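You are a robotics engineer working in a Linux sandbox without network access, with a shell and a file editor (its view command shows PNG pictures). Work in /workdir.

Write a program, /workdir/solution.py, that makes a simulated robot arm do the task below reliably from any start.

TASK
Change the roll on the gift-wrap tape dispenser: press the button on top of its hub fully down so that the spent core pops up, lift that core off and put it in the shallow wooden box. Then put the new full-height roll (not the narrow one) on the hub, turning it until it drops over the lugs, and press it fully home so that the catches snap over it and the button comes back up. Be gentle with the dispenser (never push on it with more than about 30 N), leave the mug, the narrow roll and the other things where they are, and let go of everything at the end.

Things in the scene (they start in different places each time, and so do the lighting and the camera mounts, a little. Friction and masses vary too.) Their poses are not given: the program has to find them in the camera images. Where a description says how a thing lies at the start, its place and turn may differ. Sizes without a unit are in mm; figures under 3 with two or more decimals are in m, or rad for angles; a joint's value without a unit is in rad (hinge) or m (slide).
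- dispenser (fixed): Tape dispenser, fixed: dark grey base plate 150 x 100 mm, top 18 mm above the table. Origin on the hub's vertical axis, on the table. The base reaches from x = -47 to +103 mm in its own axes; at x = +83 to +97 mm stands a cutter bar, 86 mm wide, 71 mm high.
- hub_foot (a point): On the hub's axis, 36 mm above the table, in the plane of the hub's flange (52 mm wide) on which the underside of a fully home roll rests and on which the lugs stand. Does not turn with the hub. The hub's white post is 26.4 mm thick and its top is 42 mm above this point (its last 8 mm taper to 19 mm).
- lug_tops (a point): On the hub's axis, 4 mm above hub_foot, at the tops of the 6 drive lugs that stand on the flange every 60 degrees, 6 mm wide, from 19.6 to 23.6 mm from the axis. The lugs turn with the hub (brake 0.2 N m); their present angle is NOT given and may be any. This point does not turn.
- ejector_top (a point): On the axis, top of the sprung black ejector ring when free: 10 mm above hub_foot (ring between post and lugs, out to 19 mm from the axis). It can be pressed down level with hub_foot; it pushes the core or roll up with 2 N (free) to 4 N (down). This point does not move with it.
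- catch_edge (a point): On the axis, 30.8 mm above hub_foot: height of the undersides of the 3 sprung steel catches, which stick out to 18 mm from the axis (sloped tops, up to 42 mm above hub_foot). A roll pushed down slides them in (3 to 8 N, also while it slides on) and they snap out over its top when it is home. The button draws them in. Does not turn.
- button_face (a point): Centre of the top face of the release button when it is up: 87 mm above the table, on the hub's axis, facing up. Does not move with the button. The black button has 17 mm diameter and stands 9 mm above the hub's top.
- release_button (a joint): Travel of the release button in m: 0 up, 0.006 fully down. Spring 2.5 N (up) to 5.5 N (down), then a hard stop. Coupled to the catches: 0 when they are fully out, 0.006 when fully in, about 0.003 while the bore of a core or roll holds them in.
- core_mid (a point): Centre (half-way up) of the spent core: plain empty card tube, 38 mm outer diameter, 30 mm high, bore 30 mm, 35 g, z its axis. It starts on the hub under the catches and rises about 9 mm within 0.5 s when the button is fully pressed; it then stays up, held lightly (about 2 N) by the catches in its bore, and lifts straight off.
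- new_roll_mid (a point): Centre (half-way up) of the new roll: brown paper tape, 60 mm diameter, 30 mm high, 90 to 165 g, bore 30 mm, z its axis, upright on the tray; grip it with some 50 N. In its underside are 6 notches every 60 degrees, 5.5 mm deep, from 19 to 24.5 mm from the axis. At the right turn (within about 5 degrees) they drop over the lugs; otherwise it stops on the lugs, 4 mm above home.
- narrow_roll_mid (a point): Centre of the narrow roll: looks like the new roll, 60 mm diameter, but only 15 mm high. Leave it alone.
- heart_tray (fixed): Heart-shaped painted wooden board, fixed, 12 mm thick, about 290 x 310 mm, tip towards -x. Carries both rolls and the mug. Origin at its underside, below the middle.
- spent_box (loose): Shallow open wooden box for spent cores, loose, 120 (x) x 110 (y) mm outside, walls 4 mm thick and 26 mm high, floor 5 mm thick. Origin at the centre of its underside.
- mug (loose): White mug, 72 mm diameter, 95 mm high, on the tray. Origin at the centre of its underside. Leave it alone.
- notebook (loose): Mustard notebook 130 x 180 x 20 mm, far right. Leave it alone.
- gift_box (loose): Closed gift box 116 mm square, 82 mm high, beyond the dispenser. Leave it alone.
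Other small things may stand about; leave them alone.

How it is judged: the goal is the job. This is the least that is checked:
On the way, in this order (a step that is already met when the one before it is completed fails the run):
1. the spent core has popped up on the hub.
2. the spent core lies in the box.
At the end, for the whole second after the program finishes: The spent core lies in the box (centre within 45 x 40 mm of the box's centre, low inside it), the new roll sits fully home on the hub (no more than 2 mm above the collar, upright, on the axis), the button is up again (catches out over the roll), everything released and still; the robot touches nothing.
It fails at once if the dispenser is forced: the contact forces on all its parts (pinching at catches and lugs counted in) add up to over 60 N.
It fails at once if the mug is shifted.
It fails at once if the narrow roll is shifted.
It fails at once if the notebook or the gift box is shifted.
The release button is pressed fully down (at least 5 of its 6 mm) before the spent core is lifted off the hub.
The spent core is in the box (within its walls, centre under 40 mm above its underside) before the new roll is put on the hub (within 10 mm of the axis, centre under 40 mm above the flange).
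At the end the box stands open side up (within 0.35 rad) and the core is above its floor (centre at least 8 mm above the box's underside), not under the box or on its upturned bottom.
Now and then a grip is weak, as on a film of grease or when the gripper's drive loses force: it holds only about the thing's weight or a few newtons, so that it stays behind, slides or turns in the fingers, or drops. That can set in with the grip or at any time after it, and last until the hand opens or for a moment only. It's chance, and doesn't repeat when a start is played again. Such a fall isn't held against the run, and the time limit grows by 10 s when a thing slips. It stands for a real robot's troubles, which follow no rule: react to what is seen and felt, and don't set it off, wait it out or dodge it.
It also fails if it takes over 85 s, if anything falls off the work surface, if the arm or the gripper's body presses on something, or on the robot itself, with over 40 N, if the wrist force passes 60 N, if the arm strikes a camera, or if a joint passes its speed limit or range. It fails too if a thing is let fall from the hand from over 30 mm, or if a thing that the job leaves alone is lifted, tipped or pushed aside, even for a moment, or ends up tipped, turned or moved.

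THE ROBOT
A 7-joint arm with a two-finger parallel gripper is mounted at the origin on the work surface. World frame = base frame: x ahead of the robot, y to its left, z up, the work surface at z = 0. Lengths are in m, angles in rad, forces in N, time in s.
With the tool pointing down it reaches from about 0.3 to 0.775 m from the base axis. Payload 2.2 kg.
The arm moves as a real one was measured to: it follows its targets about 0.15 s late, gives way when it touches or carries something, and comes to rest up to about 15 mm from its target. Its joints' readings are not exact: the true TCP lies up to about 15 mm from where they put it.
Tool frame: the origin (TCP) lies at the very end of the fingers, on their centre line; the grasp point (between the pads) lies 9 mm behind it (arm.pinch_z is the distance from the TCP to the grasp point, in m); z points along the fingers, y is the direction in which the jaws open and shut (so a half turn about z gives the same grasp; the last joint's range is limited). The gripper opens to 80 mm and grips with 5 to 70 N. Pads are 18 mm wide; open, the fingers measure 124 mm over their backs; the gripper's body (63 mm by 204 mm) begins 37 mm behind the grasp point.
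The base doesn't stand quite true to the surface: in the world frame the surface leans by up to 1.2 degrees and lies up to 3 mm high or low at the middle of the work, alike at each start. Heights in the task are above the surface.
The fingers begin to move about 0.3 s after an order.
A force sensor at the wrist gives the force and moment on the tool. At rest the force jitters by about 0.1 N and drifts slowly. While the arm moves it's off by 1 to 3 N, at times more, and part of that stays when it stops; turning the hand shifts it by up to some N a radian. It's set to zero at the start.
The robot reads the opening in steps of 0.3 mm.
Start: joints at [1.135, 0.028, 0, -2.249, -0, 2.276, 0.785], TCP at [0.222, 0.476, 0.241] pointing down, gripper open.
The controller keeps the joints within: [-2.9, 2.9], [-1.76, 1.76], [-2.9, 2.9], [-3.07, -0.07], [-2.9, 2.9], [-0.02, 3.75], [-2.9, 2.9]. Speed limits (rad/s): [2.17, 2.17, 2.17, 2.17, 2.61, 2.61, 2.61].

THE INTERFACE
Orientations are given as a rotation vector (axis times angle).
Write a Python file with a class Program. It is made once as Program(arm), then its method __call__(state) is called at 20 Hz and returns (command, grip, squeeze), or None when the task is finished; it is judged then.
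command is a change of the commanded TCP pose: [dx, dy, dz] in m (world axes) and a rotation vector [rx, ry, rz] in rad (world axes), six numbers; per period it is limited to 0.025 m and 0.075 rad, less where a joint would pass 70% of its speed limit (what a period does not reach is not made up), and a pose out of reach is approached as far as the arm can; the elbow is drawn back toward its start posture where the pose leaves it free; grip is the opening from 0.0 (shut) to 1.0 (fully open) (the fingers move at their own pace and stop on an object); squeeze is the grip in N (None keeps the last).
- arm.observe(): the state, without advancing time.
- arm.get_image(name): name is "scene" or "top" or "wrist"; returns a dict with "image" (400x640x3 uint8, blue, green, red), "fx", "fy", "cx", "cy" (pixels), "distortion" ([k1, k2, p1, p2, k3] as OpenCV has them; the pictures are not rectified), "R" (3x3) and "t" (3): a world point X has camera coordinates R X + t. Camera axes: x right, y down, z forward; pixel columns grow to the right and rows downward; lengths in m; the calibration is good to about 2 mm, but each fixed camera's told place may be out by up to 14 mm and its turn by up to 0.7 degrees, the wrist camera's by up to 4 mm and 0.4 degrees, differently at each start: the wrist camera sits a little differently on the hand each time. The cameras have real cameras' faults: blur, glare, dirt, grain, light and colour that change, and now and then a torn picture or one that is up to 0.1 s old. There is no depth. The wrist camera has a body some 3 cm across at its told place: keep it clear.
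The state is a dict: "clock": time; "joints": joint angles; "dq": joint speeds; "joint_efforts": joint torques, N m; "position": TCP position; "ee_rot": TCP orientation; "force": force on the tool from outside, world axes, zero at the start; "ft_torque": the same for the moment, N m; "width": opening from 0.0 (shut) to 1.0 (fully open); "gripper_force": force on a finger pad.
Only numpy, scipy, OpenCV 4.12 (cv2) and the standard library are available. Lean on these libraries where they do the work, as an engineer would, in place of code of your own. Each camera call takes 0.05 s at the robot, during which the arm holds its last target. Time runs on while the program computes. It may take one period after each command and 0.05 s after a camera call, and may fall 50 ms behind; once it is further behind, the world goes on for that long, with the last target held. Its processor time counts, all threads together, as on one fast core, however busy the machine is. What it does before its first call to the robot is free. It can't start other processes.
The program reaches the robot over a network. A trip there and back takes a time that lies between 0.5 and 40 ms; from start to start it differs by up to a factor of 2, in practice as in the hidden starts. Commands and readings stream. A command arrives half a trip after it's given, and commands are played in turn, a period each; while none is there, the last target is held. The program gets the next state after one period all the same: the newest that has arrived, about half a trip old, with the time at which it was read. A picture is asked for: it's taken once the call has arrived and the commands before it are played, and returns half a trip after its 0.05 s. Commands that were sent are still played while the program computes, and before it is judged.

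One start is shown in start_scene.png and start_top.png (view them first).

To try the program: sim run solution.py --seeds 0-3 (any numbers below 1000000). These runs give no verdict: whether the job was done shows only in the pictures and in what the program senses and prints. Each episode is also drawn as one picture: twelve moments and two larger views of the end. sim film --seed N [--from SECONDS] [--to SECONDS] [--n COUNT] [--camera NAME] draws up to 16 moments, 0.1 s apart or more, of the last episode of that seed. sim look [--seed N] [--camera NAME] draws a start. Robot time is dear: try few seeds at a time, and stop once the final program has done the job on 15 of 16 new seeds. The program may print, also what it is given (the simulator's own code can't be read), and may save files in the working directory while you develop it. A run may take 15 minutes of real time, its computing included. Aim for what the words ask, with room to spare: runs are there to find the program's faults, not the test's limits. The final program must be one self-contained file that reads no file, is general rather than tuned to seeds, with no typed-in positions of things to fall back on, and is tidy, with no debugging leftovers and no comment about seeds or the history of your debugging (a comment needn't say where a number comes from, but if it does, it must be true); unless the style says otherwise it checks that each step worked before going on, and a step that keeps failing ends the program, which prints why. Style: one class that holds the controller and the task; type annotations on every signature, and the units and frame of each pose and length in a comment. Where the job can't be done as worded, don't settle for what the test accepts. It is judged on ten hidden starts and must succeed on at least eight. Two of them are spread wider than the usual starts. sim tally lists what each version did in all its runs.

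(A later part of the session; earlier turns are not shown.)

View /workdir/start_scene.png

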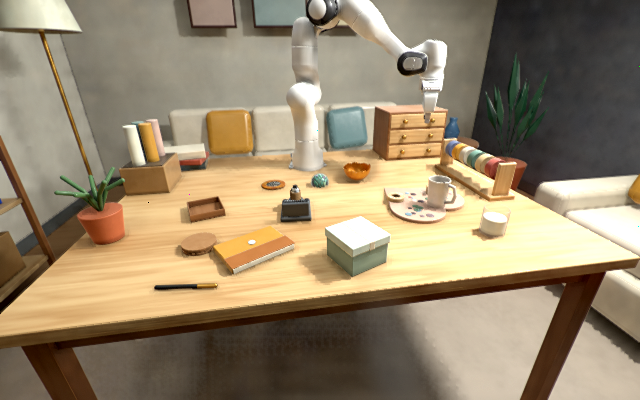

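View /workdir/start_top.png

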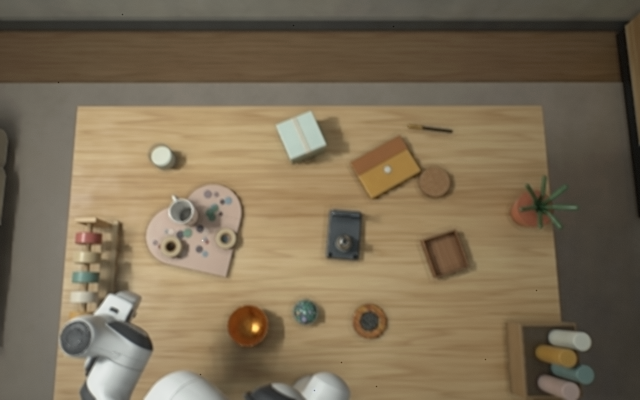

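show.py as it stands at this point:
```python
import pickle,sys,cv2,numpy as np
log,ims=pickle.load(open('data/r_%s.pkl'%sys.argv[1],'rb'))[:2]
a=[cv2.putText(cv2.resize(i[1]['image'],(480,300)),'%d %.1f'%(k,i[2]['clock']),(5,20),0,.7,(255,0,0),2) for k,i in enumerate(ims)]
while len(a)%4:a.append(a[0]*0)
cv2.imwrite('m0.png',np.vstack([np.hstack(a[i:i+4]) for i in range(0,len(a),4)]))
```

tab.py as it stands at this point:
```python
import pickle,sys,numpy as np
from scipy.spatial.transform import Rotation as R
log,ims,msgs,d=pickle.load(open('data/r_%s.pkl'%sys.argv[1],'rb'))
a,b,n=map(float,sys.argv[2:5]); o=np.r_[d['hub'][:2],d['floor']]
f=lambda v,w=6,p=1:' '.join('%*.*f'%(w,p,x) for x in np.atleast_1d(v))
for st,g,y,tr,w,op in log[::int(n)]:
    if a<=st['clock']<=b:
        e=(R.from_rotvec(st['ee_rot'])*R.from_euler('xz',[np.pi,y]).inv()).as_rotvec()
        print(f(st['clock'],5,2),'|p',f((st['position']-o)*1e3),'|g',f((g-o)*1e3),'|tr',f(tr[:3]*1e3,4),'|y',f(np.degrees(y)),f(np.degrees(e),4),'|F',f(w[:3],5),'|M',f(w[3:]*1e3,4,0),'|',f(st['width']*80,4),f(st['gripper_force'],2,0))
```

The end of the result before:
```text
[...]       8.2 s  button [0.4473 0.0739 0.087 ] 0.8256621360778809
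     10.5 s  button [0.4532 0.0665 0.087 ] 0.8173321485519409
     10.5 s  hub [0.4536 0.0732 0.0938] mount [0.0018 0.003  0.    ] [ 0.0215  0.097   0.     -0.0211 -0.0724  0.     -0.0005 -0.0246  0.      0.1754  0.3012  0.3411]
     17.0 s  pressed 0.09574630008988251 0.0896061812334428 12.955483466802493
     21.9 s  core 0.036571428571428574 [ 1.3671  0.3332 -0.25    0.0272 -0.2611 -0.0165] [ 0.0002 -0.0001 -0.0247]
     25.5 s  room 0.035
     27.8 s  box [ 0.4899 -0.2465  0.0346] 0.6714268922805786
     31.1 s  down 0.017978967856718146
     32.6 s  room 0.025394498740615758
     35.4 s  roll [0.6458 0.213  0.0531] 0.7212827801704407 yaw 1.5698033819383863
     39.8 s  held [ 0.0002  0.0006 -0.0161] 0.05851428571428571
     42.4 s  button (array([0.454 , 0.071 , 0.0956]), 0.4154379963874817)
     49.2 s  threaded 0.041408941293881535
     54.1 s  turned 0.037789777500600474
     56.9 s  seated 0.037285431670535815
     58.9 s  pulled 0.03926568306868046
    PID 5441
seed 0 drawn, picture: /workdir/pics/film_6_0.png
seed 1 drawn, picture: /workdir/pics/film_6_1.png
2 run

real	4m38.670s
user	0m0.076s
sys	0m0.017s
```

```bash
cd /workdir; python3 show.py 5440; python3 tab.py 5440 11 25 4;  python3 tab.py 5440 44 62 3
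```

View /workdir/m0.png

```bash
cd /workdir; python3 tab.py 5441 43 61 3
```

View /workdir/pics/film_6_1.png

```text
11.03 |p   -7.9   -1.7  122.9 |g   -0.3   -0.1  101.1 |tr -3.7 -3.0  2.2 |y   94.0  0.4  0.2  1.4 |F  -0.1  -0.3   1.0 |M  -44    3  -10 | 80.1  0
11.23 |p  -11.8   -2.4  108.2 |g    0.0    0.0  100.0 |tr  1.8 -1.9 -2.8 |y   94.0  0.2  1.5  1.4 |F  -1.0   0.5  -0.1 |M  -57   41   -9 | 66.1  0
11.43 |p   -5.3   -1.8   98.2 |g    0.0    0.0  100.0 |tr  6.8 -0.7 -3.4 |y   94.0  0.2  1.3  1.0 |F  -0.2  -0.3  -0.9 |M  -41  -15   -0 | 46.1  0
11.63 |p    1.5   -0.1   97.3 |g    0.0    0.0  100.0 |tr  7.2 -0.2 -1.7 |y   94.0  0.1  0.8  0.5 |F  -0.3  -0.1   0.4 |M  -37  -27    2 | 26.4  0
11.83 |p    3.2    0.5   98.2 |g    0.0    0.0  100.0 |tr  5.5 -0.5 -0.5 |y   94.0  0.0  0.5  0.2 |F  -0.4   0.0  -0.0 |M  -44  -11    8 |  6.4  0
12.03 |p    3.7    0.2   98.3 |g    0.0    0.0  100.0 |tr  3.3 -0.7  0.6 |y   94.0 -0.0  0.4  0.0 |F  -0.3  -0.1  -0.2 |M  -42   16  -14 |  0.3  0
12.23 |p    3.8   -0.0   98.4 |g    0.0    0.0  100.0 |tr  1.1 -0.7  1.6 |y   94.0 -0.1  0.3 -0.0 |F  -0.2   0.1  -0.0 |M  -47   11   11 |  0.3  0
12.43 |p    3.2    0.0   97.9 |g    0.0    0.0  100.0 |tr -1.0 -0.7  2.7 |y   94.0 -0.1  0.3 -0.0 |F  -0.4   0.2   0.0 |M  -42  -12    7 |  0.3  0
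12.63 |p    1.6   -0.0   97.9 |g    0.0    0.0  100.0 |tr -2.4 -0.7  4.1 |y   94.0 -0.1  0.2  0.0 |F  -0.4   0.2   0.1 |M  -48   29   16 |  0.3  0
12.83 |p    0.1   -0.1   99.9 |g    0.0    0.0  100.0 |tr -2.7 -0.6  4.6 |y   94.0 -0.1  0.1  0.0 |F  -0.4   0.1   0.2 |M  -24   17   -7 |  0.3  0
13.03 |p   -0.7   -0.2  101.1 |g    0.0    0.0  100.0 |tr -2.4 -0.5  4.2 |y   94.0 -0.1 -0.0  0.0 |F  -0.2  -0.0   0.1 |M  -20   24   -5 |  0.3  0
13.23 |p   -0.9   -0.3  101.0 |g    0.0    0.0  100.0 |tr -1.9 -0.4  3.6 |y   94.0 -0.2 -0.0  0.0 |F  -0.2   0.1  -0.0 |M  -34   25    1 |  0.3  0
13.43 |p   -0.8   -0.3  101.0 |g    0.0    0.0  100.0 |tr -1.4 -0.2  3.0 |y   94.0 -0.2 -0.1  0.0 |F  -0.3   0.1   0.1 |M  -37   -0   15 |  0.3  0
13.63 |p   -0.7   -0.3  101.0 |g    0.0    0.0   99.4 |tr -1.0 -0.0  2.5 |y   94.0 -0.2 -0.1  0.0 |F   0.0  -0.0   0.0 |M    2   -6   -4 |  0.3  0
13.83 |p   -0.8   -0.3  101.0 |g    0.0    0.0   97.0 |tr -0.5  0.1  2.5 |y   94.0 -0.2 -0.1  0.0 |F  -0.1  -0.1   0.1 |M   12  -12   -5 |  0.3  0
14.03 |p   -1.4   -0.3  100.5 |g    0.0    0.0   94.6 |tr  0.1  0.3  2.5 |y   94.0 -0.2 -0.1  0.0 |F  -0.2   0.1   0.1 |M   14   -1  -17 |  0.3  0
14.23 |p   -1.6   -0.3   99.1 |g    0.0    0.0   92.2 |tr  1.1  0.5  2.5 |y   94.0 -0.2 -0.1  0.0 |F  -0.1   0.0   0.1 |M   19   -1   -3 |  0.3  0
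14.43 |p   -1.6   -0.2   96.4 |g    0.0    0.0   89.8 |tr  2.1  0.6  2.5 |y   94.0 -0.2 -0.1  0.0 |F  -0.0  -0.1  -0.2 |M   12  -17   -6 |  0.3  0
14.63 |p   -1.6   -0.2   93.9 |g    0.0    0.0   87.4 |tr  3.1  0.8  2.5 |y   94.0 -0.1 -0.1  0.0 |F  -0.0  -0.2  -0.1 |M   11    2   -5 |  0.3  0
14.83 |p   -1.6   -0.2   91.6 |g    0.0    0.0   85.0 |tr  4.0  0.9  2.5 |y   94.0 -0.1 -0.2  0.0 |F  -0.3  -0.0  -0.1 |M   -5    7   -9 |  0.3  0
15.03 |p   -1.6   -0.2   89.3 |g    0.0    0.0   82.6 |tr  5.0  1.0  2.5 |y   94.0 -0.1 -0.2  0.0 |F  -0.1  -0.1   0.1 |M   14    1  -11 |  0.3  0
15.23 |p   -0.7   -0.1   87.2 |g    0.0    0.0   80.2 |tr  5.6  1.1  2.5 |y   94.0 -0.1 -0.1  0.0 |F  -1.5  -0.2   3.2 |M  -20  374   -5 |  0.3  2
15.43 |p   -0.7   -0.1   86.9 |g    0.0    0.0   77.8 |tr  6.0  1.2  2.5 |y   94.0 -0.1 -0.1  0.0 |F  -2.1  -0.2   3.8 |M  -29  489   10 |  0.3  2
15.63 |p   -0.7   -0.1   85.8 |g    0.0    0.0   75.4 |tr  6.5  1.3  2.5 |y   94.0 -0.1 -0.0  0.0 |F  -1.7  -0.2   4.3 |M   -6  445   -8 |  0.3  2
15.83 |p   -0.7   -0.1   83.7 |g    0.0    0.0   73.0 |tr  6.9  1.3  2.5 |y   94.0 -0.1  0.1  0.0 |F  -2.1  -0.0   4.4 |M   -6  501    8 |  0.3  2
16.03 |p   -0.7   -0.1   81.3 |g    0.0    0.0   70.6 |tr  7.3  1.4  2.5 |y   94.0 -0.1  0.1  0.0 |F  -2.8  -0.2   5.5 |M  -18  668    5 |  0.3  3
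16.23 |p   -0.6   -0.1   81.1 |g    0.0    0.0   69.0 |tr  7.6  1.4  2.5 |y   94.0 -0.1  0.1  0.0 |F  -5.3  -0.2   8.9 |M  -44 1192   18 |  0.3  4
16.43 |p   -0.6   -0.1   81.1 |g    0.0    0.0   67.7 |tr  8.0  1.5  2.5 |y   94.0 -0.1  0.1 -0.0 |F  -5.5  -0.5  10.3 |M  -58 1211    2 |  0.3  5
16.63 |p   -0.6   -0.1   81.0 |g    0.0    0.0   66.8 |tr  8.4  1.5  2.5 |y   94.0 -0.0  0.1 -0.1 |F  -5.8  -0.4  11.4 |M  -75 1306    4 |  0.3  6
16.83 |p   -0.6   -0.1   81.0 |g    0.0    0.0   66.4 |tr  8.7  1.6  2.5 |y   94.0 -0.0  0.1 -0.1 |F  -6.3  -0.4  12.2 |M  -86 1440    9 |  0.3  6
17.03 |p   -0.5   -0.1   81.0 |g    0.0    0.0   66.2 |tr  9.1  1.6  2.5 |y   94.0 -0.0  0.1 -0.1 |F  -6.7  -0.6  12.7 |M  -92 1499   28 |  0.3  6
17.23 |p   -0.5   -0.1   81.0 |g    0.0    0.0   68.6 |tr  9.4  1.6 -1.9 |y   94.0 -0.0  0.1 -0.1 |F  -7.0  -0.7  13.0 |M  -96 1565   38 |  0.3  6
17.43 |p   -0.5   -0.1   80.9 |g    0.0    0.0   82.6 |tr  9.7  1.7 -10.3 |y   94.0 -0.0  0.1 -0.1 |F  -8.0  -0.7  15.1 |M -107 1809   19 |  0.3  8
17.63 |p   -0.3   -0.0   81.1 |g    0.0    0.0   96.6 |tr 10.0  1.7 -12.8 |y   94.0 -0.0  0.1 -0.1 |F  -9.3  -0.7  12.8 |M -130 2092   29 |  0.3  6
17.83 |p    2.1    0.1   82.8 |g    0.0    0.0   99.0 |tr  9.6  1.7 -6.7 |y   94.0  0.0 -0.2 -0.1 |F  -4.5  -0.2   4.4 |M -102 1015    7 |  0.3  2
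18.03 |p    9.3    0.7   88.2 |g    0.0    0.0   99.0 |tr  5.6  1.5  0.8 |y   94.0  0.1 -1.1 -0.1 |F   0.1   0.0   0.1 |M   14  -24    8 |  0.3  0
18.23 |p   11.9    0.9   93.6 |g    0.0    0.0   99.0 |tr -1.0  1.0  5.3 |y   94.0  0.1 -1.7 -0.1 |F  -0.0  -0.5  -0.2 |M    3   -7   -0 |  9.5  0
18.43 |p    7.6    0.5   98.3 |g    0.0    0.0   99.0 |tr -6.9  0.6  6.7 |y   94.0  0.0 -1.3 -0.1 |F  -0.2   0.1   0.3 |M  -15   10   -4 | 29.3  0
18.63 |p    0.5   -0.0  100.5 |g    0.0    0.0   99.0 |tr -8.7  0.5  6.2 |y   94.0 -0.0 -0.7 -0.2 |F  -0.3   0.3  -0.2 |M    3   36    2 | 49.3  0
18.83 |p   -2.5   -0.2  100.7 |g    0.0    0.0   99.0 |tr -7.7  0.6  5.1 |y   94.0 -0.1 -0.3 -0.2 |F  -0.1   0.3  -0.1 |M    5    1   -5 | 61.7  0
19.10 |p   -3.0   -0.2  100.5 |g    0.0    0.0   91.3 |tr -5.9  0.7  4.2 |y   94.0 -0.0 -0.2 -0.2 |F   0.2  -0.1  -0.0 |M   -0  -12    4 | 62.0  0
19.30 |p   -4.3   -0.2   98.2 |g    0.0    0.0   75.3 |tr -3.8  0.8  1.5 |y   94.0 -0.0  0.1 -0.2 |F  -0.2  -0.0   0.8 |M   -3  -46   -6 | 62.0  0
19.50 |p  -10.4   -0.2   82.3 |g    0.0    0.0   62.2 |tr  1.0  0.9 -3.1 |y   94.0 -0.1  1.5 -0.2 |F  -0.2   0.1   0.3 |M   -1   16   -7 | 62.0  0
19.70 |p   -7.4    0.1   62.8 |g    0.0    0.0   60.0 |tr  6.6  0.9 -5.1 |y   94.0  0.0  1.4 -0.3 |F  -0.2  -0.2  -0.7 |M   -5    7   -7 | 62.0  0
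19.90 |p    0.8    0.4   54.5 |g    0.0    0.0   60.0 |tr  7.9  0.8 -2.8 |y   94.0  0.1  0.8 -0.3 |F  -0.4  -0.2  -0.3 |M    5  -38  -26 | 62.0  0
20.10 |p    4.8    0.5   55.9 |g    0.0    0.0   60.0 |tr  5.7  0.5 -0.0 |y   94.0  0.2  0.4 -0.3 |F   0.2  -0.1   0.2 |M    4  -15   -2 | 62.0  0
20.30 |p    5.2    0.6   56.0 |g    0.0    0.0   60.0 |tr  2.7  0.2  2.4 |y   94.0  0.2  0.3 -0.3 |F  -0.1   0.1   0.1 |M   -0   -6   -9 | 62.0  0
20.50 |p    5.5    0.6   57.2 |g    0.0    0.0   60.0 |tr -0.6 -0.2  4.4 |y   94.0  0.1  0.2 -0.3 |F   0.2  -0.1  -0.1 |M    3  -39    2 | 62.0  0
20.70 |p    2.6    0.4   59.1 |g    0.0    0.0   60.0 |tr -2.9 -0.4  5.4 |y   94.0  0.1  0.2 -0.3 |F   0.3   0.0  -0.3 |M    6    2    9 | 62.0  0
20.90 |p   -0.5    0.2   60.9 |g    0.0    0.0   60.0 |tr -3.3 -0.6  5.2 |y   94.0  0.1  0.2 -0.3 |F  -0.1  -0.0  -0.2 |M   16   12   -0 | 62.0  0
21.10 |p   -1.5    0.0   61.2 |g    0.0    0.0   60.0 |tr -2.5 -0.6  4.5 |y   94.0  0.1  0.1 -0.2 |F   0.0   0.1   0.0 |M    8   -3  -10 | 62.0  0
21.30 |p   -1.3   -0.0   61.3 |g    0.0    0.0   60.0 |tr -1.6 -0.6  3.7 |y   94.0  0.1 -0.0 -0.1 |F   0.0   0.2  -0.0 |M    9   -8    3 | 62.0  0
21.50 |p   -1.1   -0.0   61.4 |g    0.0    0.0   60.0 |tr -0.9 -0.6  3.7 |y   94.0  0.1 -0.0 -0.1 |F  -0.1   0.0  -0.0 |M    8   26    6 | 62.0  0
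21.70 |p   -1.1    0.0   61.4 |g    0.0    0.0   60.0 |tr -0.3 -0.6  3.7 |y   94.0  0.1 -0.1 -0.1 |F  -0.1  -0.0  -0.1 |M   10   -0   -3 | 60.7  0
21.90 |p   -1.0   -0.0   61.4 |g    0.0    0.0   60.0 |tr  0.3 -0.6  3.7 |y   94.0  0.0 -0.1 -0.1 |F  -0.0   0.1  -0.0 |M   -4   22   -3 | 43.2  0
22.10 |p   -0.0   -0.1   61.8 |g    0.1    0.0   60.0 |tr  0.5 -0.6  3.7 |y   94.0  0.0 -0.3 -0.1 |F   0.9  -0.0  -0.0 |M   -6 -194  -23 | 36.9 25
22.30 |p   -0.0   -0.1   61.8 |g    0.1    0.0   63.5 |tr  0.6 -0.5  3.7 |y   94.0  0.0 -0.3 -0.1 |F   0.9   0.0  -0.1 |M  -15 -189  -29 | 36.9 25
22.50 |p    0.1   -0.1   62.0 |g    0.1    0.0   66.8 |tr  0.6 -0.5  3.7 |y   94.0  0.0 -0.4 -0.1 |F   0.1  -0.1  -1.4 |M  -43  -37   -8 | 36.9 25
22.70 |p    0.8   -0.0   63.3 |g   -0.0    0.0   69.8 |tr  0.4 -0.5  3.7 |y   94.0  0.0 -0.5 -0.1 |F  -2.4  -0.3  -1.5 |M  -61  502    7 | 36.9 25
22.90 |p    1.8    0.2   65.2 |g   -0.3    0.0   72.8 |tr -0.4 -0.5  3.7 |y   94.0  0.0 -0.7 -0.0 |F  -2.9  -0.1  -1.6 |M  -68  621   27 | 36.9 25
23.10 |p    1.7    0.1   67.7 |g   -0.7    0.0   75.7 |tr -1.6 -0.6  3.7 |y   94.0  0.0 -0.6 -0.0 |F  -2.7  -0.2  -1.6 |M  -85  557   12 | 36.9 25
23.30 |p    1.1   -0.0   71.1 |g   -1.0    0.0   78.7 |tr -2.8 -0.7  3.7 |y   94.0 -0.0 -0.5 -0.0 |F  -2.0  -0.3  -1.4 |M  -88  435   10 | 36.9 25
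23.50 |p    0.5   -0.2   74.6 |g   -1.1    0.0   81.7 |tr -3.8 -0.6  3.7 |y   94.0 -0.0 -0.4 -0.0 |F  -1.3  -0.1  -1.7 |M  -84  271   -4 | 36.9 25
23.70 |p    0.4   -0.2   77.9 |g   -1.1    0.0   84.7 |tr -4.7 -0.5  3.7 |y   94.0 -0.0 -0.3 -0.0 |F  -1.1  -0.5  -1.4 |M  -97  160  -11 | 36.9 25
23.90 |p    0.2   -0.2   81.1 |g   -1.1    0.0   87.6 |tr -5.5 -0.4  3.7 |y   94.0 -0.1 -0.3 -0.0 |F  -0.0  -0.4  -1.7 |M -116   29   10 | 36.9 25
24.10 |p    0.2   -0.2   84.8 |g   -1.1    0.0   90.9 |tr -6.3 -0.2  3.7 |y   94.0 -0.1 -0.3 -0.0 |F  -0.2  -0.3   0.1 |M -119   63    3 | 36.9 25
24.30 |p   -0.3   -0.1   89.3 |g   -1.1    0.0   94.5 |tr -6.9 -0.2  3.7 |y   94.0 -0.1 -0.2 -0.0 |F   0.1  -0.1  -0.4 |M   -2   18    6 | 36.9 25
24.50 |p   -1.3    0.3   92.3 |g   -1.1    0.0   98.0 |tr -7.0 -0.3  3.7 |y   94.0 -0.1 -0.1  0.1 |F  -0.2  -0.3  -0.4 |M   10   33   -9 | 36.9 25
24.70 |p   -1.4    0.2   95.8 |g   -1.1    0.0  101.4 |tr -6.9 -0.5  3.7 |y   94.0 -0.1 -0.0  0.1 |F  -0.3   0.0  -0.5 |M    2    7   -1 | 36.9 25
24.90 |p   -1.4    0.2   99.4 |g   -1.1    0.0  104.9 |tr -6.7 -0.6  3.7 |y   94.0 -0.2 -0.0  0.1 |F  -0.2   0.0  -0.5 |M    4   -2   -5 | 36.9 25
44.11 |p   -1.3    2.6  166.1 |g    0.0    0.0  165.0 |tr  3.4  1.3 -0.2 |y  115.0 -0.1 -0.0  0.1 |F  -0.1  -0.1  -1.5 |M   10   -4   18 | 58.5 50
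44.26 |p   -0.7    1.0  164.5 |g    0.0    0.0  165.0 |tr  3.8  0.6 -0.2 |y  115.0 -0.0 -0.1  0.0 |F   0.1  -0.1  -1.8 |M   -0  -11   28 | 58.5 50
44.48 |p   -0.4   -0.8  163.9 |g    0.0   -0.0  161.6 |tr  4.0  0.7  0.2 |y  115.0 -0.0 -0.1 -0.0 |F  -0.2   0.0  -1.6 |M  -22    1   18 | 58.5 50
44.62 |p   -0.4   -0.5  163.6 |g    0.0   -0.0  152.9 |tr  4.2  1.0  0.5 |y  115.0  0.0 -0.1 -0.0 |F  -0.1  -0.3  -1.1 |M  -15    8   22 | 58.5 50
44.77 |p   -0.1    0.1  159.2 |g    0.0   -0.0  141.2 |tr  4.2  1.1 -0.5 |y  115.0  0.0 -0.1 -0.0 |F  -0.3   0.0  -1.3 |M   -1    3    5 | 58.5 50
44.92 |p    0.1    0.3  148.1 |g    0.0   -0.0  128.8 |tr  4.2  1.0 -1.9 |y  115.0  0.0  0.1  0.0 |F   0.1   0.5  -1.4 |M   -1  -21   20 | 58.5 50
45.08 |p   -0.1    0.1  133.0 |g    0.0   -0.0  117.8 |tr  4.3  0.9 -2.3 |y  115.0 -0.0  0.2  0.0 |F  -0.1  -0.5  -1.1 |M  -14   -7    7 | 58.5 50
45.23 |p    0.3   -0.0  119.0 |g    0.0   -0.0  110.7 |tr  4.2  0.9 -1.7 |y  115.0 -0.0  0.2  0.0 |F  -0.4  -0.6  -1.6 |M   -5  -25   12 | 58.5 50
45.38 |p    0.8   -0.1  109.3 |g    0.0   -0.0  109.1 |tr  3.9  0.9 -0.4 |y  115.0 -0.0  0.1  0.0 |F  -0.0  -0.2  -2.5 |M  -10   -2    2 | 58.5 50
45.52 |p    1.1   -0.0  105.9 |g    0.0   -0.0  109.1 |tr  3.5  0.9  1.1 |y  115.0 -0.0  0.0  0.0 |F  -0.1  -0.2  -2.1 |M    3   -2   23 | 58.5 50
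45.67 |p    1.5    0.0  106.0 |g    0.0   -0.0  109.1 |tr  2.8  0.9  2.5 |y  115.0  0.0 -0.1  0.0 |F  -0.2  -0.1  -1.5 |M  -13   -1   19 | 58.5 50
45.83 |p    1.5    0.1  106.0 |g    0.0   -0.0  109.1 |tr  2.2  0.8  3.9 |y  115.0  0.1 -0.1  0.0 |F  -0.1  -0.1  -1.5 |M   -0   -4   24 | 58.5 50
45.98 |p    1.7    0.2  106.5 |g    0.0   -0.0  109.1 |tr  1.5  0.7  5.2 |y  115.0  0.1 -0.1  0.0 |F  -0.1  -0.1  -1.8 |M   -4    8   17 | 58.5 50
46.12 |p    2.3    0.3  107.9 |g    0.0   -0.0  109.1 |tr  0.5  0.6  6.0 |y  115.0  0.1 -0.3  0.0 |F  -0.3  -0.1  -1.5 |M  -11   15   15 | 58.5 50
46.27 |p    2.9    0.3  109.2 |g    0.0   -0.0  109.1 |tr -0.7  0.5  6.1 |y  115.0  0.2 -0.4  0.0 |F   0.0  -0.2  -1.6 |M  -24   -0   10 | 58.5 50
46.42 |p    2.9    0.4  109.5 |g    0.0   -0.0  109.1 |tr -2.0  0.3  6.0 |y  115.0  0.2 -0.5 -0.0 |F   0.0   0.2  -1.8 |M  -10   22   15 | 58.5 50
46.58 |p    1.9    0.3  109.1 |g    0.0   -0.0  109.1 |tr -3.0  0.1  5.9 |y  115.0  0.2 -0.4 -0.0 |F  -0.0  -0.0  -1.5 |M  -21   18   25 | 58.5 50
46.73 |p    0.7    0.3  108.8 |g    0.0   -0.0  109.1 |tr -3.5 -0.0  6.0 |y  115.0  0.2 -0.3 -0.0 |F  -0.3   0.1  -1.7 |M  -17   -5   15 | 58.5 50
46.88 |p    0.2    0.3  108.9 |g    0.0   -0.0  109.1 |tr -3.7 -0.1  6.2 |y  115.0  0.2 -0.3 -0.0 |F  -0.1   0.0  -1.6 |M  -12   18    9 | 58.5 50
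47.09 |p    0.1    0.3  109.2 |g    0.0   -0.0  109.1 |tr -3.7 -0.3  6.1 |y  115.0  0.2 -0.3 -0.0 |F  -0.0   0.1  -1.5 |M  -12    3   10 | 58.5 50
47.24 |p    0.1    0.3  109.2 |g    0.0   -0.0  107.1 |tr -3.7 -0.4  6.1 |y  115.0  0.3 -0.3 -0.0 |F   0.0   0.0  -0.1 |M   10    0    5 | 58.5 50
47.39 |p   -0.2    0.3  109.0 |g    0.0   -0.0  104.1 |tr -3.7 -0.6  6.1 |y  115.0  0.3 -0.3 -0.0 |F   0.1   0.0   0.1 |M    3  -22   16 | 58.5 50
47.54 |p   -1.7    0.2  108.0 |g    0.0   -0.0  101.1 |tr -3.1 -0.7  6.1 |y  115.0  0.3 -0.1 -0.0 |F   0.0  -0.1  -0.3 |M   10  -12    9 | 58.5 50
47.69 |p   -3.2    0.1  106.9 |g    0.0   -0.0   98.1 |tr -1.9 -0.8  6.1 |y  115.0  0.3  0.1 -0.0 |F  -0.1  -0.1   0.1 |M   15   -4    6 | 58.5 50
47.84 |p   -4.0    0.0  105.4 |g    0.0   -0.0   95.1 |tr -0.2 -0.8  6.1 |y  115.0  0.2  0.3 -0.0 |F   0.1   0.1   0.0 |M   13  -19   11 | 58.5 50
47.99 |p   -5.4   -0.1  102.4 |g    0.0   -0.0   92.1 |tr  2.0 -0.8  6.1 |y  115.0  0.2  0.6 -0.0 |F   0.3   0.1   0.1 |M   -1    6   18 | 58.5 50
48.14 |p   -5.4   -0.1   99.5 |g    0.0   -0.0   89.1 |tr  4.5 -0.8  6.1 |y  115.0  0.2  0.6 -0.0 |F  -0.2  -0.1  -0.2 |M    2  -10    4 | 58.5 50
48.29 |p   -3.5   -0.0   96.9 |g    0.0   -0.0   86.1 |tr  6.5 -0.8  6.1 |y  115.0  0.2  0.4 -0.0 |F  -0.1  -0.2   0.1 |M   11   -5    9 | 58.5 50
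48.44 |p   -1.1    0.0   93.9 |g    0.0   -0.0   83.1 |tr  7.3 -0.8  6.1 |y  115.0  0.2  0.2  0.0 |F   0.2   0.2  -0.1 |M    3  -25   19 | 58.5 50
48.59 |p    0.4   -0.1   90.6 |g    0.0   -0.0   80.1 |tr  7.3 -0.8  6.1 |y  115.0  0.1  0.2  0.1 |F  -0.2  -0.4   0.3 |M   27  -11    9 | 58.5 50
48.74 |p    0.9   -0.1   87.3 |g    0.0   -0.0   77.1 |tr  7.0 -0.7  6.1 |y  115.0  0.0  0.1  0.1 |F  -0.0  -0.3   0.3 |M   12   10  -11 | 58.5 50
48.89 |p    1.2   -0.9   84.9 |g    0.0   -0.0   74.1 |tr  6.5 -0.5  6.1 |y  115.0 -0.0  0.0  0.2 |F   0.1  -1.0   0.8 |M -188  -18   11 | 58.5 50
49.04 |p    1.5   -1.6   82.8 |g    0.0   -0.1   71.1 |tr  5.9  0.1  6.1 |y  115.0 -0.1 -0.1  0.2 |F   0.6  -1.9   2.5 |M -343  -69    8 | 58.5 50
49.19 |p    1.8   -1.9   81.1 |g    0.0   -0.2   68.1 |tr  5.1  0.9  6.1 |y  115.0 -0.1 -0.2  0.2 |F   0.1  -1.8   2.9 |M -432  -99    6 | 58.5 50
49.34 |p    1.8   -1.8   78.8 |g    0.0   -0.4   65.1 |tr  4.2  1.7  6.1 |y  115.0 -0.1 -0.2  0.2 |F   0.6  -2.2   3.7 |M -515 -135   17 | 58.5 50
49.49 |p    1.7   -1.7   76.3 |g    0.0   -0.7   62.1 |tr  3.5  2.3  6.1 |y  115.0 -0.1 -0.2  0.2 |F   1.5  -3.0   0.7 |M -632 -361   21 | 58.5 50
49.64 |p    1.1   -1.3   71.9 |g    0.1   -0.9   59.1 |tr  2.9  2.7  6.1 |y  115.0 -0.1 -0.2  0.3 |F   1.7  -2.5   2.3 |M -542 -401   21 | 58.5 50
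49.79 |p    0.8   -1.1   68.1 |g    0.3   -1.1   56.1 |tr  2.6  2.9  6.1 |y  115.0 -0.1 -0.2  0.3 |F   2.2  -2.6   1.3 |M -556 -511    6 | 58.5 50
49.94 |p    0.7   -1.1   65.5 |g    0.5   -1.3   53.1 |tr  2.3  3.0  6.1 |y  115.0 -0.1 -0.2  0.3 |F   2.5  -2.4   1.4 |M -503 -555   17 | 58.5 50
50.09 |p    0.7   -1.1   63.0 |g    0.8   -1.5   50.1 |tr  2.1  2.9  6.1 |y  115.0 -0.1 -0.2  0.3 |F   3.0  -2.0   1.2 |M -473 -582  -11 | 58.5 50
50.24 |p    0.7   -1.2   60.1 |g    1.0   -1.7   47.1 |tr  2.1  2.8  6.1 |y  115.0 -0.1 -0.2  0.3 |F   2.5  -2.0   1.5 |M -428 -564   11 | 58.5 50
50.39 |p    0.7   -1.2   56.9 |g    1.3   -1.8   44.1 |tr  2.2  2.6  6.1 |y  115.0 -0.1 -0.1  0.3 |F   2.6  -2.0   1.1 |M -354 -526  -10 | 58.5 50
50.54 |p    0.8   -1.3   54.5 |g    1.3   -2.0   41.1 |tr  2.3  2.4  6.1 |y  115.0 -0.1 -0.0  0.3 |F   1.2  -1.7   3.2 |M -311 -307    1 | 58.5 50
50.69 |p    0.8   -1.3   52.9 |g    1.4   -2.0   38.1 |tr  2.5  2.2  6.1 |y  115.0 -0.1  0.0  0.2 |F   1.4  -1.2   3.8 |M -237 -301   20 | 58.5 50
50.84 |p    0.9   -1.4   50.6 |g    1.4   -2.1   35.3 |tr  2.8  1.9  6.1 |y  115.0 -0.1 -0.0  0.2 |F   0.8  -1.0   4.6 |M -211 -255   21 | 58.5 50
50.99 |p    1.1   -1.5   49.8 |g    1.4   -2.1   35.3 |tr  2.9  1.6  0.5 |y  115.0 -0.0 -0.0  0.2 |F  -2.1  -1.2  11.4 |M -150  506   33 | 58.5 50
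51.20 |p    1.0   -1.5   49.6 |g    1.2   -2.1   36.7 |tr  3.1  1.3  0.5 |y  115.0 -0.0 -0.0  0.2 |F  -2.6  -1.2  14.8 |M  -95  622   33 | 58.5 50
51.35 |p    1.0   -1.5   49.6 |g    1.0   -2.1   38.4 |tr  3.3  1.1  0.5 |y  115.0 -0.0 -0.0  0.2 |F  -2.7  -1.0  14.8 |M  -66  630   45 | 58.5 50
51.50 |p    1.0   -1.5   49.6 |g    0.7   -2.1   40.1 |tr  3.3  0.8  0.5 |y  115.0  0.0 -0.0  0.2 |F  -2.9  -0.8  14.7 |M   -8  675   44 | 58.5 50
51.65 |p    1.1   -1.5   49.6 |g    0.4   -2.1   41.8 |tr  3.2  0.5  0.5 |y  115.0  0.0 -0.0  0.2 |F  -3.3  -0.6  14.6 |M   -2  767   63 | 58.5 50
51.80 |p    1.1   -1.5   49.7 |g    0.0   -2.1   43.4 |tr  3.0  0.3  0.5 |y  115.0  0.0 -0.0  0.2 |F  -3.4  -0.5  13.9 |M   25  803   52 | 58.5 50
51.95 |p    1.1   -1.5   49.7 |g   -0.3   -2.1   44.5 |tr  2.6  0.0  0.5 |y  112.0  0.0 -0.0  3.2 |F  -3.0  -0.3  12.4 |M   74  704   47 | 58.5 50
52.10 |p    1.1   -1.6   49.7 |g   -0.5   -2.1   45.2 |tr  2.1 -0.2  0.5 |y  108.9  0.0 -0.0  5.8 |F  -1.1  -0.1  10.3 |M   82  261   83 | 58.5 50
52.25 |p    1.3   -1.9   49.8 |g   -0.5   -2.1   44.8 |tr  1.3 -0.3  0.5 |y  105.9  0.0 -0.1  6.8 |F   1.0  -0.4   6.8 |M  -21 -189   65 | 58.5 50
52.40 |p    1.4   -2.5   49.8 |g   -0.4   -2.1   43.9 |tr  0.5 -0.2  0.5 |y  102.9  0.0 -0.1  7.1 |F   1.0  -0.1   6.1 |M   76 -172   73 | 58.5 50
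52.55 |p    1.3   -2.7   49.8 |g   -0.4   -2.1   43.1 |tr -0.3  0.0  0.5 |y   99.9  0.1 -0.1  7.1 |F   0.3  -0.2   6.4 |M   94   40   76 | 58.5 50
52.70 |p    1.1   -2.8   49.7 |g   -0.4   -2.1   42.4 |tr -1.0  0.3  0.5 |y   96.9  0.2 -0.0  7.2 |F   0.7   0.1   6.2 |M   66 -104   57 | 58.5 50
52.85 |p    0.6   -2.7   48.9 |g   -0.3   -2.1   41.2 |tr -1.6  0.6  0.5 |y   93.9  0.2  0.0  7.1 |F   2.6  -0.1   4.6 |M  -16 -426   19 | 58.5 50
53.00 |p    0.2   -2.6   47.1 |g   -0.2   -2.1   40.0 |tr -1.9  0.8  0.5 |y   90.9  0.1  0.1  7.1 |F   0.4   0.6   5.5 |M  199 -127   14 | 58.5 50
53.15 |p   -0.3   -2.4   45.9 |g   -0.2   -2.1   39.7 |tr -1.9  1.0  0.5 |y   87.9  0.1  0.1  7.1 |F  -0.4  -0.4   8.5 |M  -46   34   53 | 58.5 50
53.30 |p   -0.3   -2.2   45.9 |g   -0.2   -2.1   39.4 |tr -1.8  1.1  0.5 |y   84.9  0.1  0.1  7.1 |F  -0.1  -0.8   7.8 |M  -73   -3   65 | 58.5 50
53.45 |p   -0.3   -2.5   45.9 |g   -0.2   -2.1   38.9 |tr -1.8  1.2  0.5 |y   81.9  0.0  0.1  7.2 |F  -0.1  -0.6   8.1 |M  -12   -4  207 | 58.5 50
53.60 |p   -0.5   -2.4   45.8 |g   -0.2   -2.1   39.1 |tr -1.7  1.3  0.5 |y   78.9  0.0  0.1  7.4 |F  -1.9  -1.1  10.5 |M -150  409  239 | 58.5 50
53.75 |p   -0.7   -2.4   45.8 |g   -0.5   -2.1   40.3 |tr -1.5  1.5  0.5 |y   75.9  0.0  0.1  7.5 |F  -3.4  -1.2  13.5 |M -153  786  218 | 58.5 50
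53.90 |p   -0.9   -2.3   45.9 |g   -0.8   -2.2   41.4 |tr -1.2  1.6  0.5 |y   72.9 -0.0  0.1  7.5 |F  -3.1  -1.2  12.3 |M -153  734  232 | 58.5 50
54.05 |p   -1.1   -2.3   45.9 |g   -1.1   -2.2   42.2 |tr -1.1  1.6  0.5 |y   69.8 -0.0  0.1  7.5 |F  -3.0  -1.1  11.6 |M -165  739  224 | 58.5 50
54.20 |p   -1.3   -2.2   45.9 |g   -1.4   -2.3   42.7 |tr -0.9  1.6  0.5 |y   66.8 -0.0  0.1  7.5 |F  -3.0  -1.2  10.4 |M -133  681  231 | 58.5 50
54.35 |p   -1.5   -2.1   45.9 |g   -1.7   -2.3   43.1 |tr -0.8  1.6  0.5 |y   63.8 -0.0  0.1  7.5 |F  -2.8  -0.7  10.0 |M -123  706  226 | 58.5 50
54.50 |p   -1.8   -2.0   46.0 |g   -1.9   -2.3   43.2 |tr -0.7  1.5  0.5 |y   60.8 -0.0  0.1  7.5 |F  -2.8  -0.7   9.3 |M -109  637  228 | 58.5 50
54.65 |p   -2.0   -1.9   46.0 |g   -2.2   -2.3   43.3 |tr -0.6  1.3  0.5 |y   57.8 -0.0  0.1  7.5 |F  -3.0  -0.9   9.2 |M  -69  655  218 | 58.5 50
54.80 |p   -2.2   -1.8   46.0 |g   -2.4   -2.3   43.4 |tr -0.6  1.1  0.5 |y   54.8 -0.0  0.1  7.6 |F  -2.5  -0.6   9.3 |M  -30  632  228 | 58.5 50
54.95 |p   -2.4   -1.7   46.0 |g   -2.7   -2.3   43.4 |tr -0.5  0.9  0.5 |y   51.8  0.0  0.1  7.6 |F  -2.6  -0.2   8.8 |M   16  588  225 | 58.5 50
55.10 |p   -2.6   -1.5   46.0 |g   -2.9   -2.3   43.3 |tr -0.5  0.6  0.5 |y   48.8  0.0  0.1  7.6 |F  -2.5  -0.1   8.8 |M   64  576  225 | 58.5 50
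55.25 |p   -2.8   -1.4   46.0 |g   -3.2   -2.3   43.3 |tr -0.6  0.2  0.5 |y   45.8  0.0  0.1  7.6 |F  -2.6   0.5   9.3 |M  128  578  236 | 58.5 50
55.40 |p   -3.0   -1.3   46.0 |g   -3.3   -2.3   43.4 |tr -0.6 -0.2  0.5 |y   42.8  0.0  0.0  7.6 |F  -2.2   0.8   9.4 |M  195  566  221 | 58.5 50
55.55 |p   -3.1   -1.1   46.0 |g   -3.5   -2.3   43.4 |tr -0.7 -0.7  0.5 |y   39.8  0.0  0.0  7.6 |F  -2.0   1.0   8.6 |M  295  573  220 | 58.5 50
55.70 |p   -3.3   -1.0   46.0 |g   -3.6   -2.2   43.4 |tr -0.7 -1.3  0.5 |y   36.8  0.0 -0.0  7.6 |F  -2.0   1.4   8.6 |M  405  552  221 | 58.5 50
55.85 |p   -3.5   -0.8   46.0 |g   -3.7   -2.1   43.3 |tr -0.8 -1.9  0.1 |y   34.7  0.1 -0.0  6.7 |F  -2.3   2.5   9.0 |M  503  550  230 | 58.5 50
56.00 |p   -3.6   -0.7   46.0 |g   -3.7   -2.1   43.3 |tr -0.9 -2.5 -1.1 |y   34.7  0.1 -0.0  3.8 |F  -2.0   2.4   9.6 |M  570  554  195 | 58.5 50
56.15 |p   -3.7   -0.6   45.9 |g   -3.7   -2.1   43.3 |tr -0.9 -3.2 -2.3 |y   34.7  0.0 -0.1  2.1 |F  -2.4   3.3  10.5 |M  845  629  235 | 58.5 50
56.30 |p   -3.8   -0.6   45.9 |g   -3.7   -2.1   43.3 |tr -0.9 -3.8 -3.5 |y   34.7  0.0 -0.1  0.9 |F  -2.6   4.6  11.1 |M 1066  696  235 | 58.5 50
56.45 |p   -3.8   -0.6   45.9 |g   -3.7   -2.1   43.3 |tr -0.9 -4.5 -4.6 |y   34.7  0.0 -0.1  0.2 |F  -2.8   5.2  12.7 |M 1225  756  230 | 58.5 50
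56.60 |p   -3.8   -0.6   45.8 |g   -3.7   -2.1   43.3 |tr -0.8 -5.2 -5.8 |y   34.7  0.0 -0.1 -0.1 |F  -2.8   5.3  13.8 |M 1229  821  243 | 58.5 50
56.82 |p   -3.8   -0.6   45.8 |g   -4.1   -1.5   42.4 |tr -0.8 -5.9 -5.8 |y   37.0  0.0 -0.2 -2.6 |F  -3.2   4.8  15.1 |M 1186  873  234 | 58.5 50
56.97 |p   -3.9   -0.5   45.8 |g   -4.4   -1.1   41.8 |tr -0.8 -6.5 -5.8 |y   37.0  0.1 -0.2 -2.5 |F  -3.4   4.1  16.3 |M  952  886  145 | 58.5 50
57.12 |p   -3.9   -0.6   45.7 |g   -4.8   -0.6   41.3 |tr -0.9 -6.9 -5.8 |y   37.0  0.2 -0.2 -2.4 |F  -3.3   4.4  16.4 |M  996  846  113 | 58.5 50
57.27 |p   -3.9   -0.6   45.7 |g   -5.1   -0.1   40.9 |tr -1.2 -7.0 -5.8 |y   37.0  0.2 -0.2 -2.3 |F  -3.0   4.1  16.9 |M  985  802   61 | 58.5 50
57.42 |p   -3.9   -0.7   45.7 |g   -5.3    0.4   40.7 |tr -1.7 -6.9 -5.8 |y   37.0  0.2 -0.3 -2.1 |F  -2.6   4.1  17.2 |M  939  704   14 | 58.5 50
57.57 |p   -3.9   -0.7   45.7 |g   -5.5    0.8   40.4 |tr -2.3 -6.5 -5.8 |y   37.0  0.1 -0.3 -1.9 |F  -2.0   3.6  17.3 |M  909  615  -25 | 58.5 50
57.72 |p   -3.9   -0.7   45.6 |g   -5.6    1.1   40.2 |tr -3.0 -6.0 -5.8 |y   37.0  0.1 -0.3 -1.7 |F  -1.6   3.2  17.2 |M  801  521  -44 | 58.5 50
57.87 |p   -3.9   -0.7   45.6 |g   -5.6    1.4   40.0 |tr -3.7 -5.2 -5.8 |y   37.0  0.1 -0.3 -1.6 |F  -0.9   2.5  17.2 |M  670  430  -85 | 58.5 50
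58.02 |p   -4.0   -0.7   45.6 |g   -5.6    1.6   39.8 |tr -4.5 -4.4 -5.8 |y   37.0 -0.0 -0.3 -1.6 |F  -0.4   1.9  17.4 |M  540  307  -84 | 58.5 50
58.17 |p   -4.0   -0.7   45.6 |g   -5.6    1.6   39.6 |tr -5.2 -3.4 -5.8 |y   37.0 -0.1 -0.3 -1.6 |F   0.0   1.0  17.5 |M  383  210  -58 | 58.5 50
58.32 |p   -4.0   -0.6   45.6 |g   -5.6    1.6   42.6 |tr -6.0 -2.4 -5.8 |y   37.0 -0.1 -0.3 -1.6 |F   0.6   0.3  17.5 |M  225  114  -62 | 58.5 50
58.47 |p   -4.0   -0.6   45.7 |g   -5.6    1.6   45.6 |tr -6.7 -1.4 -5.8 |y   37.0 -0.1 -0.3 -1.6 |F   1.6  -0.4  14.1 |M  103 -108  -45 | 58.5 50
58.62 |p   -4.0   -0.6   45.8 |g   -5.4    1.6   48.6 |tr -7.4 -0.4 -5.8 |y   37.0 -0.2 -0.3 -1.6 |F   2.4  -1.1  11.2 |M  -75 -323  -10 | 58.5 50
58.77 |p   -4.0   -0.5   45.9 |g   -5.1    1.5   51.6 |tr -8.1  0.6 -5.8 |y   37.0 -0.2 -0.3 -1.5 |F   3.0  -1.6   8.4 |M -214 -409   25 | 58.5 50
58.92 |p   -4.3   -0.4   46.0 |g   -4.8    1.4   54.6 |tr -8.6  1.5 -5.8 |y   37.0 -0.2 -0.3 -1.5 |F   3.6  -2.0   5.4 |M -390 -568   18 | 58.5 50
59.07 |p   -4.5   -0.2   46.2 |g   -4.4    1.2   57.6 |tr -8.9  2.3 -5.8 |y   37.0 -0.2 -0.3 -1.4 |F   3.5  -2.6   2.9 |M -533 -611   62 | 58.5 50
59.22 |p   -4.5   -0.1   46.7 |g   -4.1    0.9   60.6 |tr -9.0  2.9 -5.8 |y   37.0 -0.2 -0.4 -1.4 |F   2.9  -3.1   1.6 |M -612 -507   80 | 58.5 50
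59.37 |p   -4.5   -0.1   47.0 |g   -3.5    0.6   63.0 |tr -8.9  3.5 -5.8 |y   37.0 -0.2 -0.4 -1.4 |F   4.6  -3.1  -2.7 |M -647 -803   62 | 58.5 50
59.52 |p   -4.5   -0.0   47.1 |g   -3.0    0.2   64.8 |tr -8.6  3.8 -5.8 |y   37.0 -0.1 -0.4 -1.4 |F   4.6  -3.4  -4.7 |M -685 -783   43 | 58.5 50
59.67 |p   -4.4   -0.1   47.1 |g   -2.5   -0.1   66.1 |tr -8.1  4.1 -5.8 |y   37.0 -0.1 -0.4 -1.4 |F   4.3  -3.3  -6.0 |M -691 -707   54 | 58.5 50
59.82 |p   -4.4   -0.1   47.2 |g   -2.0   -0.4   67.0 |tr -7.4  4.1 -5.8 |y   37.0 -0.1 -0.4 -1.4 |F   4.6  -3.1  -7.6 |M -690 -822   56 | 58.5 50
59.97 |p   -4.4   -0.1   47.2 |g   -1.4   -0.8   67.5 |tr -6.4  4.1 -5.8 |y   37.0 -0.0 -0.3 -1.3 |F   4.9  -3.1  -9.0 |M -680 -850   61 | 58.5 50
60.12 |p   -4.4   -0.1   47.4 |g   -0.7   -1.0   67.0 |tr -5.2  3.9 -5.8 |y   37.0  0.0 -0.1 -1.3 |F   5.6  -2.8 -12.8 |M -636 -1043   43 | 58.5 50
60.27 |p   -4.4   -0.2   47.5 |g    0.0   -1.2   64.6 |tr -3.7  3.6 -5.8 |y   37.0  0.0  0.0 -1.3 |F   5.8  -2.1 -14.6 |M -586 -1091   57 | 58.5 50
60.42 |p   -4.4   -0.2   47.4 |g    0.5   -1.4   61.6 |tr -2.0  3.2 -5.8 |y   37.0  0.1  0.2 -1.3 |F   3.1  -2.0 -11.4 |M -542 -638   65 | 58.5 50
60.57 |p   -4.3   -0.3   47.3 |g    0.6   -1.5   58.9 |tr  0.1  2.7 -5.8 |y   37.0  0.1  0.3 -1.3 |F   1.0  -1.7  -7.8 |M -461 -180   86 | 58.5 50
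60.72 |p   -4.1   -0.4   47.2 |g    0.6   -1.6   57.2 |tr  2.2  2.2 -5.8 |y   37.0  0.1  0.3 -1.3 |F  -0.8  -1.4  -4.6 |M -376  210   83 | 58.5 50
60.87 |p   -3.7   -0.5   47.2 |g    0.5   -1.6   56.3 |tr  4.2  1.8 -5.8 |y   37.0  0.1  0.4 -1.3 |F  -2.2  -1.1  -2.5 |M -282  592   49 | 58.5 50
61.02 |p   -3.1   -0.5   47.1 |g    0.4   -1.6   56.1 |tr  6.0  1.3 -2.9 |y   37.0  0.1  0.4 -1.3 |F  -3.5  -1.0  -1.0 |M -158  887   70 | 58.5 50
61.17 |p   -3.0   -0.6   47.2 |g    0.4   -1.6   56.1 |tr  7.5  0.8  1.1 |y   37.0  0.1  0.5 -1.2 |F  -4.3  -0.5  -3.6 |M -128  976   61 | 58.5 50
61.32 |p   -2.6   -0.6   47.5 |g    0.4   -1.6   56.1 |tr  8.9  0.4  5.0 |y   37.0  0.1  0.7 -1.0 |F  -2.4   0.3  -0.9 |M  150  451   48 | 59.5  1
61.47 |p    8.8    0.3   54.3 |g    0.4   -1.6   56.1 |tr  7.0 -0.4  6.9 |y   37.0  0.1 -0.6 -0.8 |F   0.7  -0.3   2.3 |M  107  -87    0 | 72.5  0
61.62 |p   12.8   -0.9   58.2 |g    0.4   -1.6   77.9 |tr  3.4 -0.8  6.7 |y   37.0  0.1 -0.9 -0.8 |F   0.8   0.1   1.4 |M   62  -39    4 | 79.5  0
61.77 |p   12.3   -1.6   63.2 |g    0.4   -1.6  114.2 |tr  3.4 -0.8  6.7 |y   37.0  0.0 -0.6 -0.7 |F   0.6   0.3  -0.6 |M   50   53   -5 | 80.1  0
61.92 |p   15.0   -0.7   91.8 |g    0.4   -1.6  125.0 |tr  3.4 -0.8  6.7 |y   37.0  0.2 -0.8 -0.5 |F   0.6   0.0   0.8 |M   63  -23   16 | 80.1  0
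```

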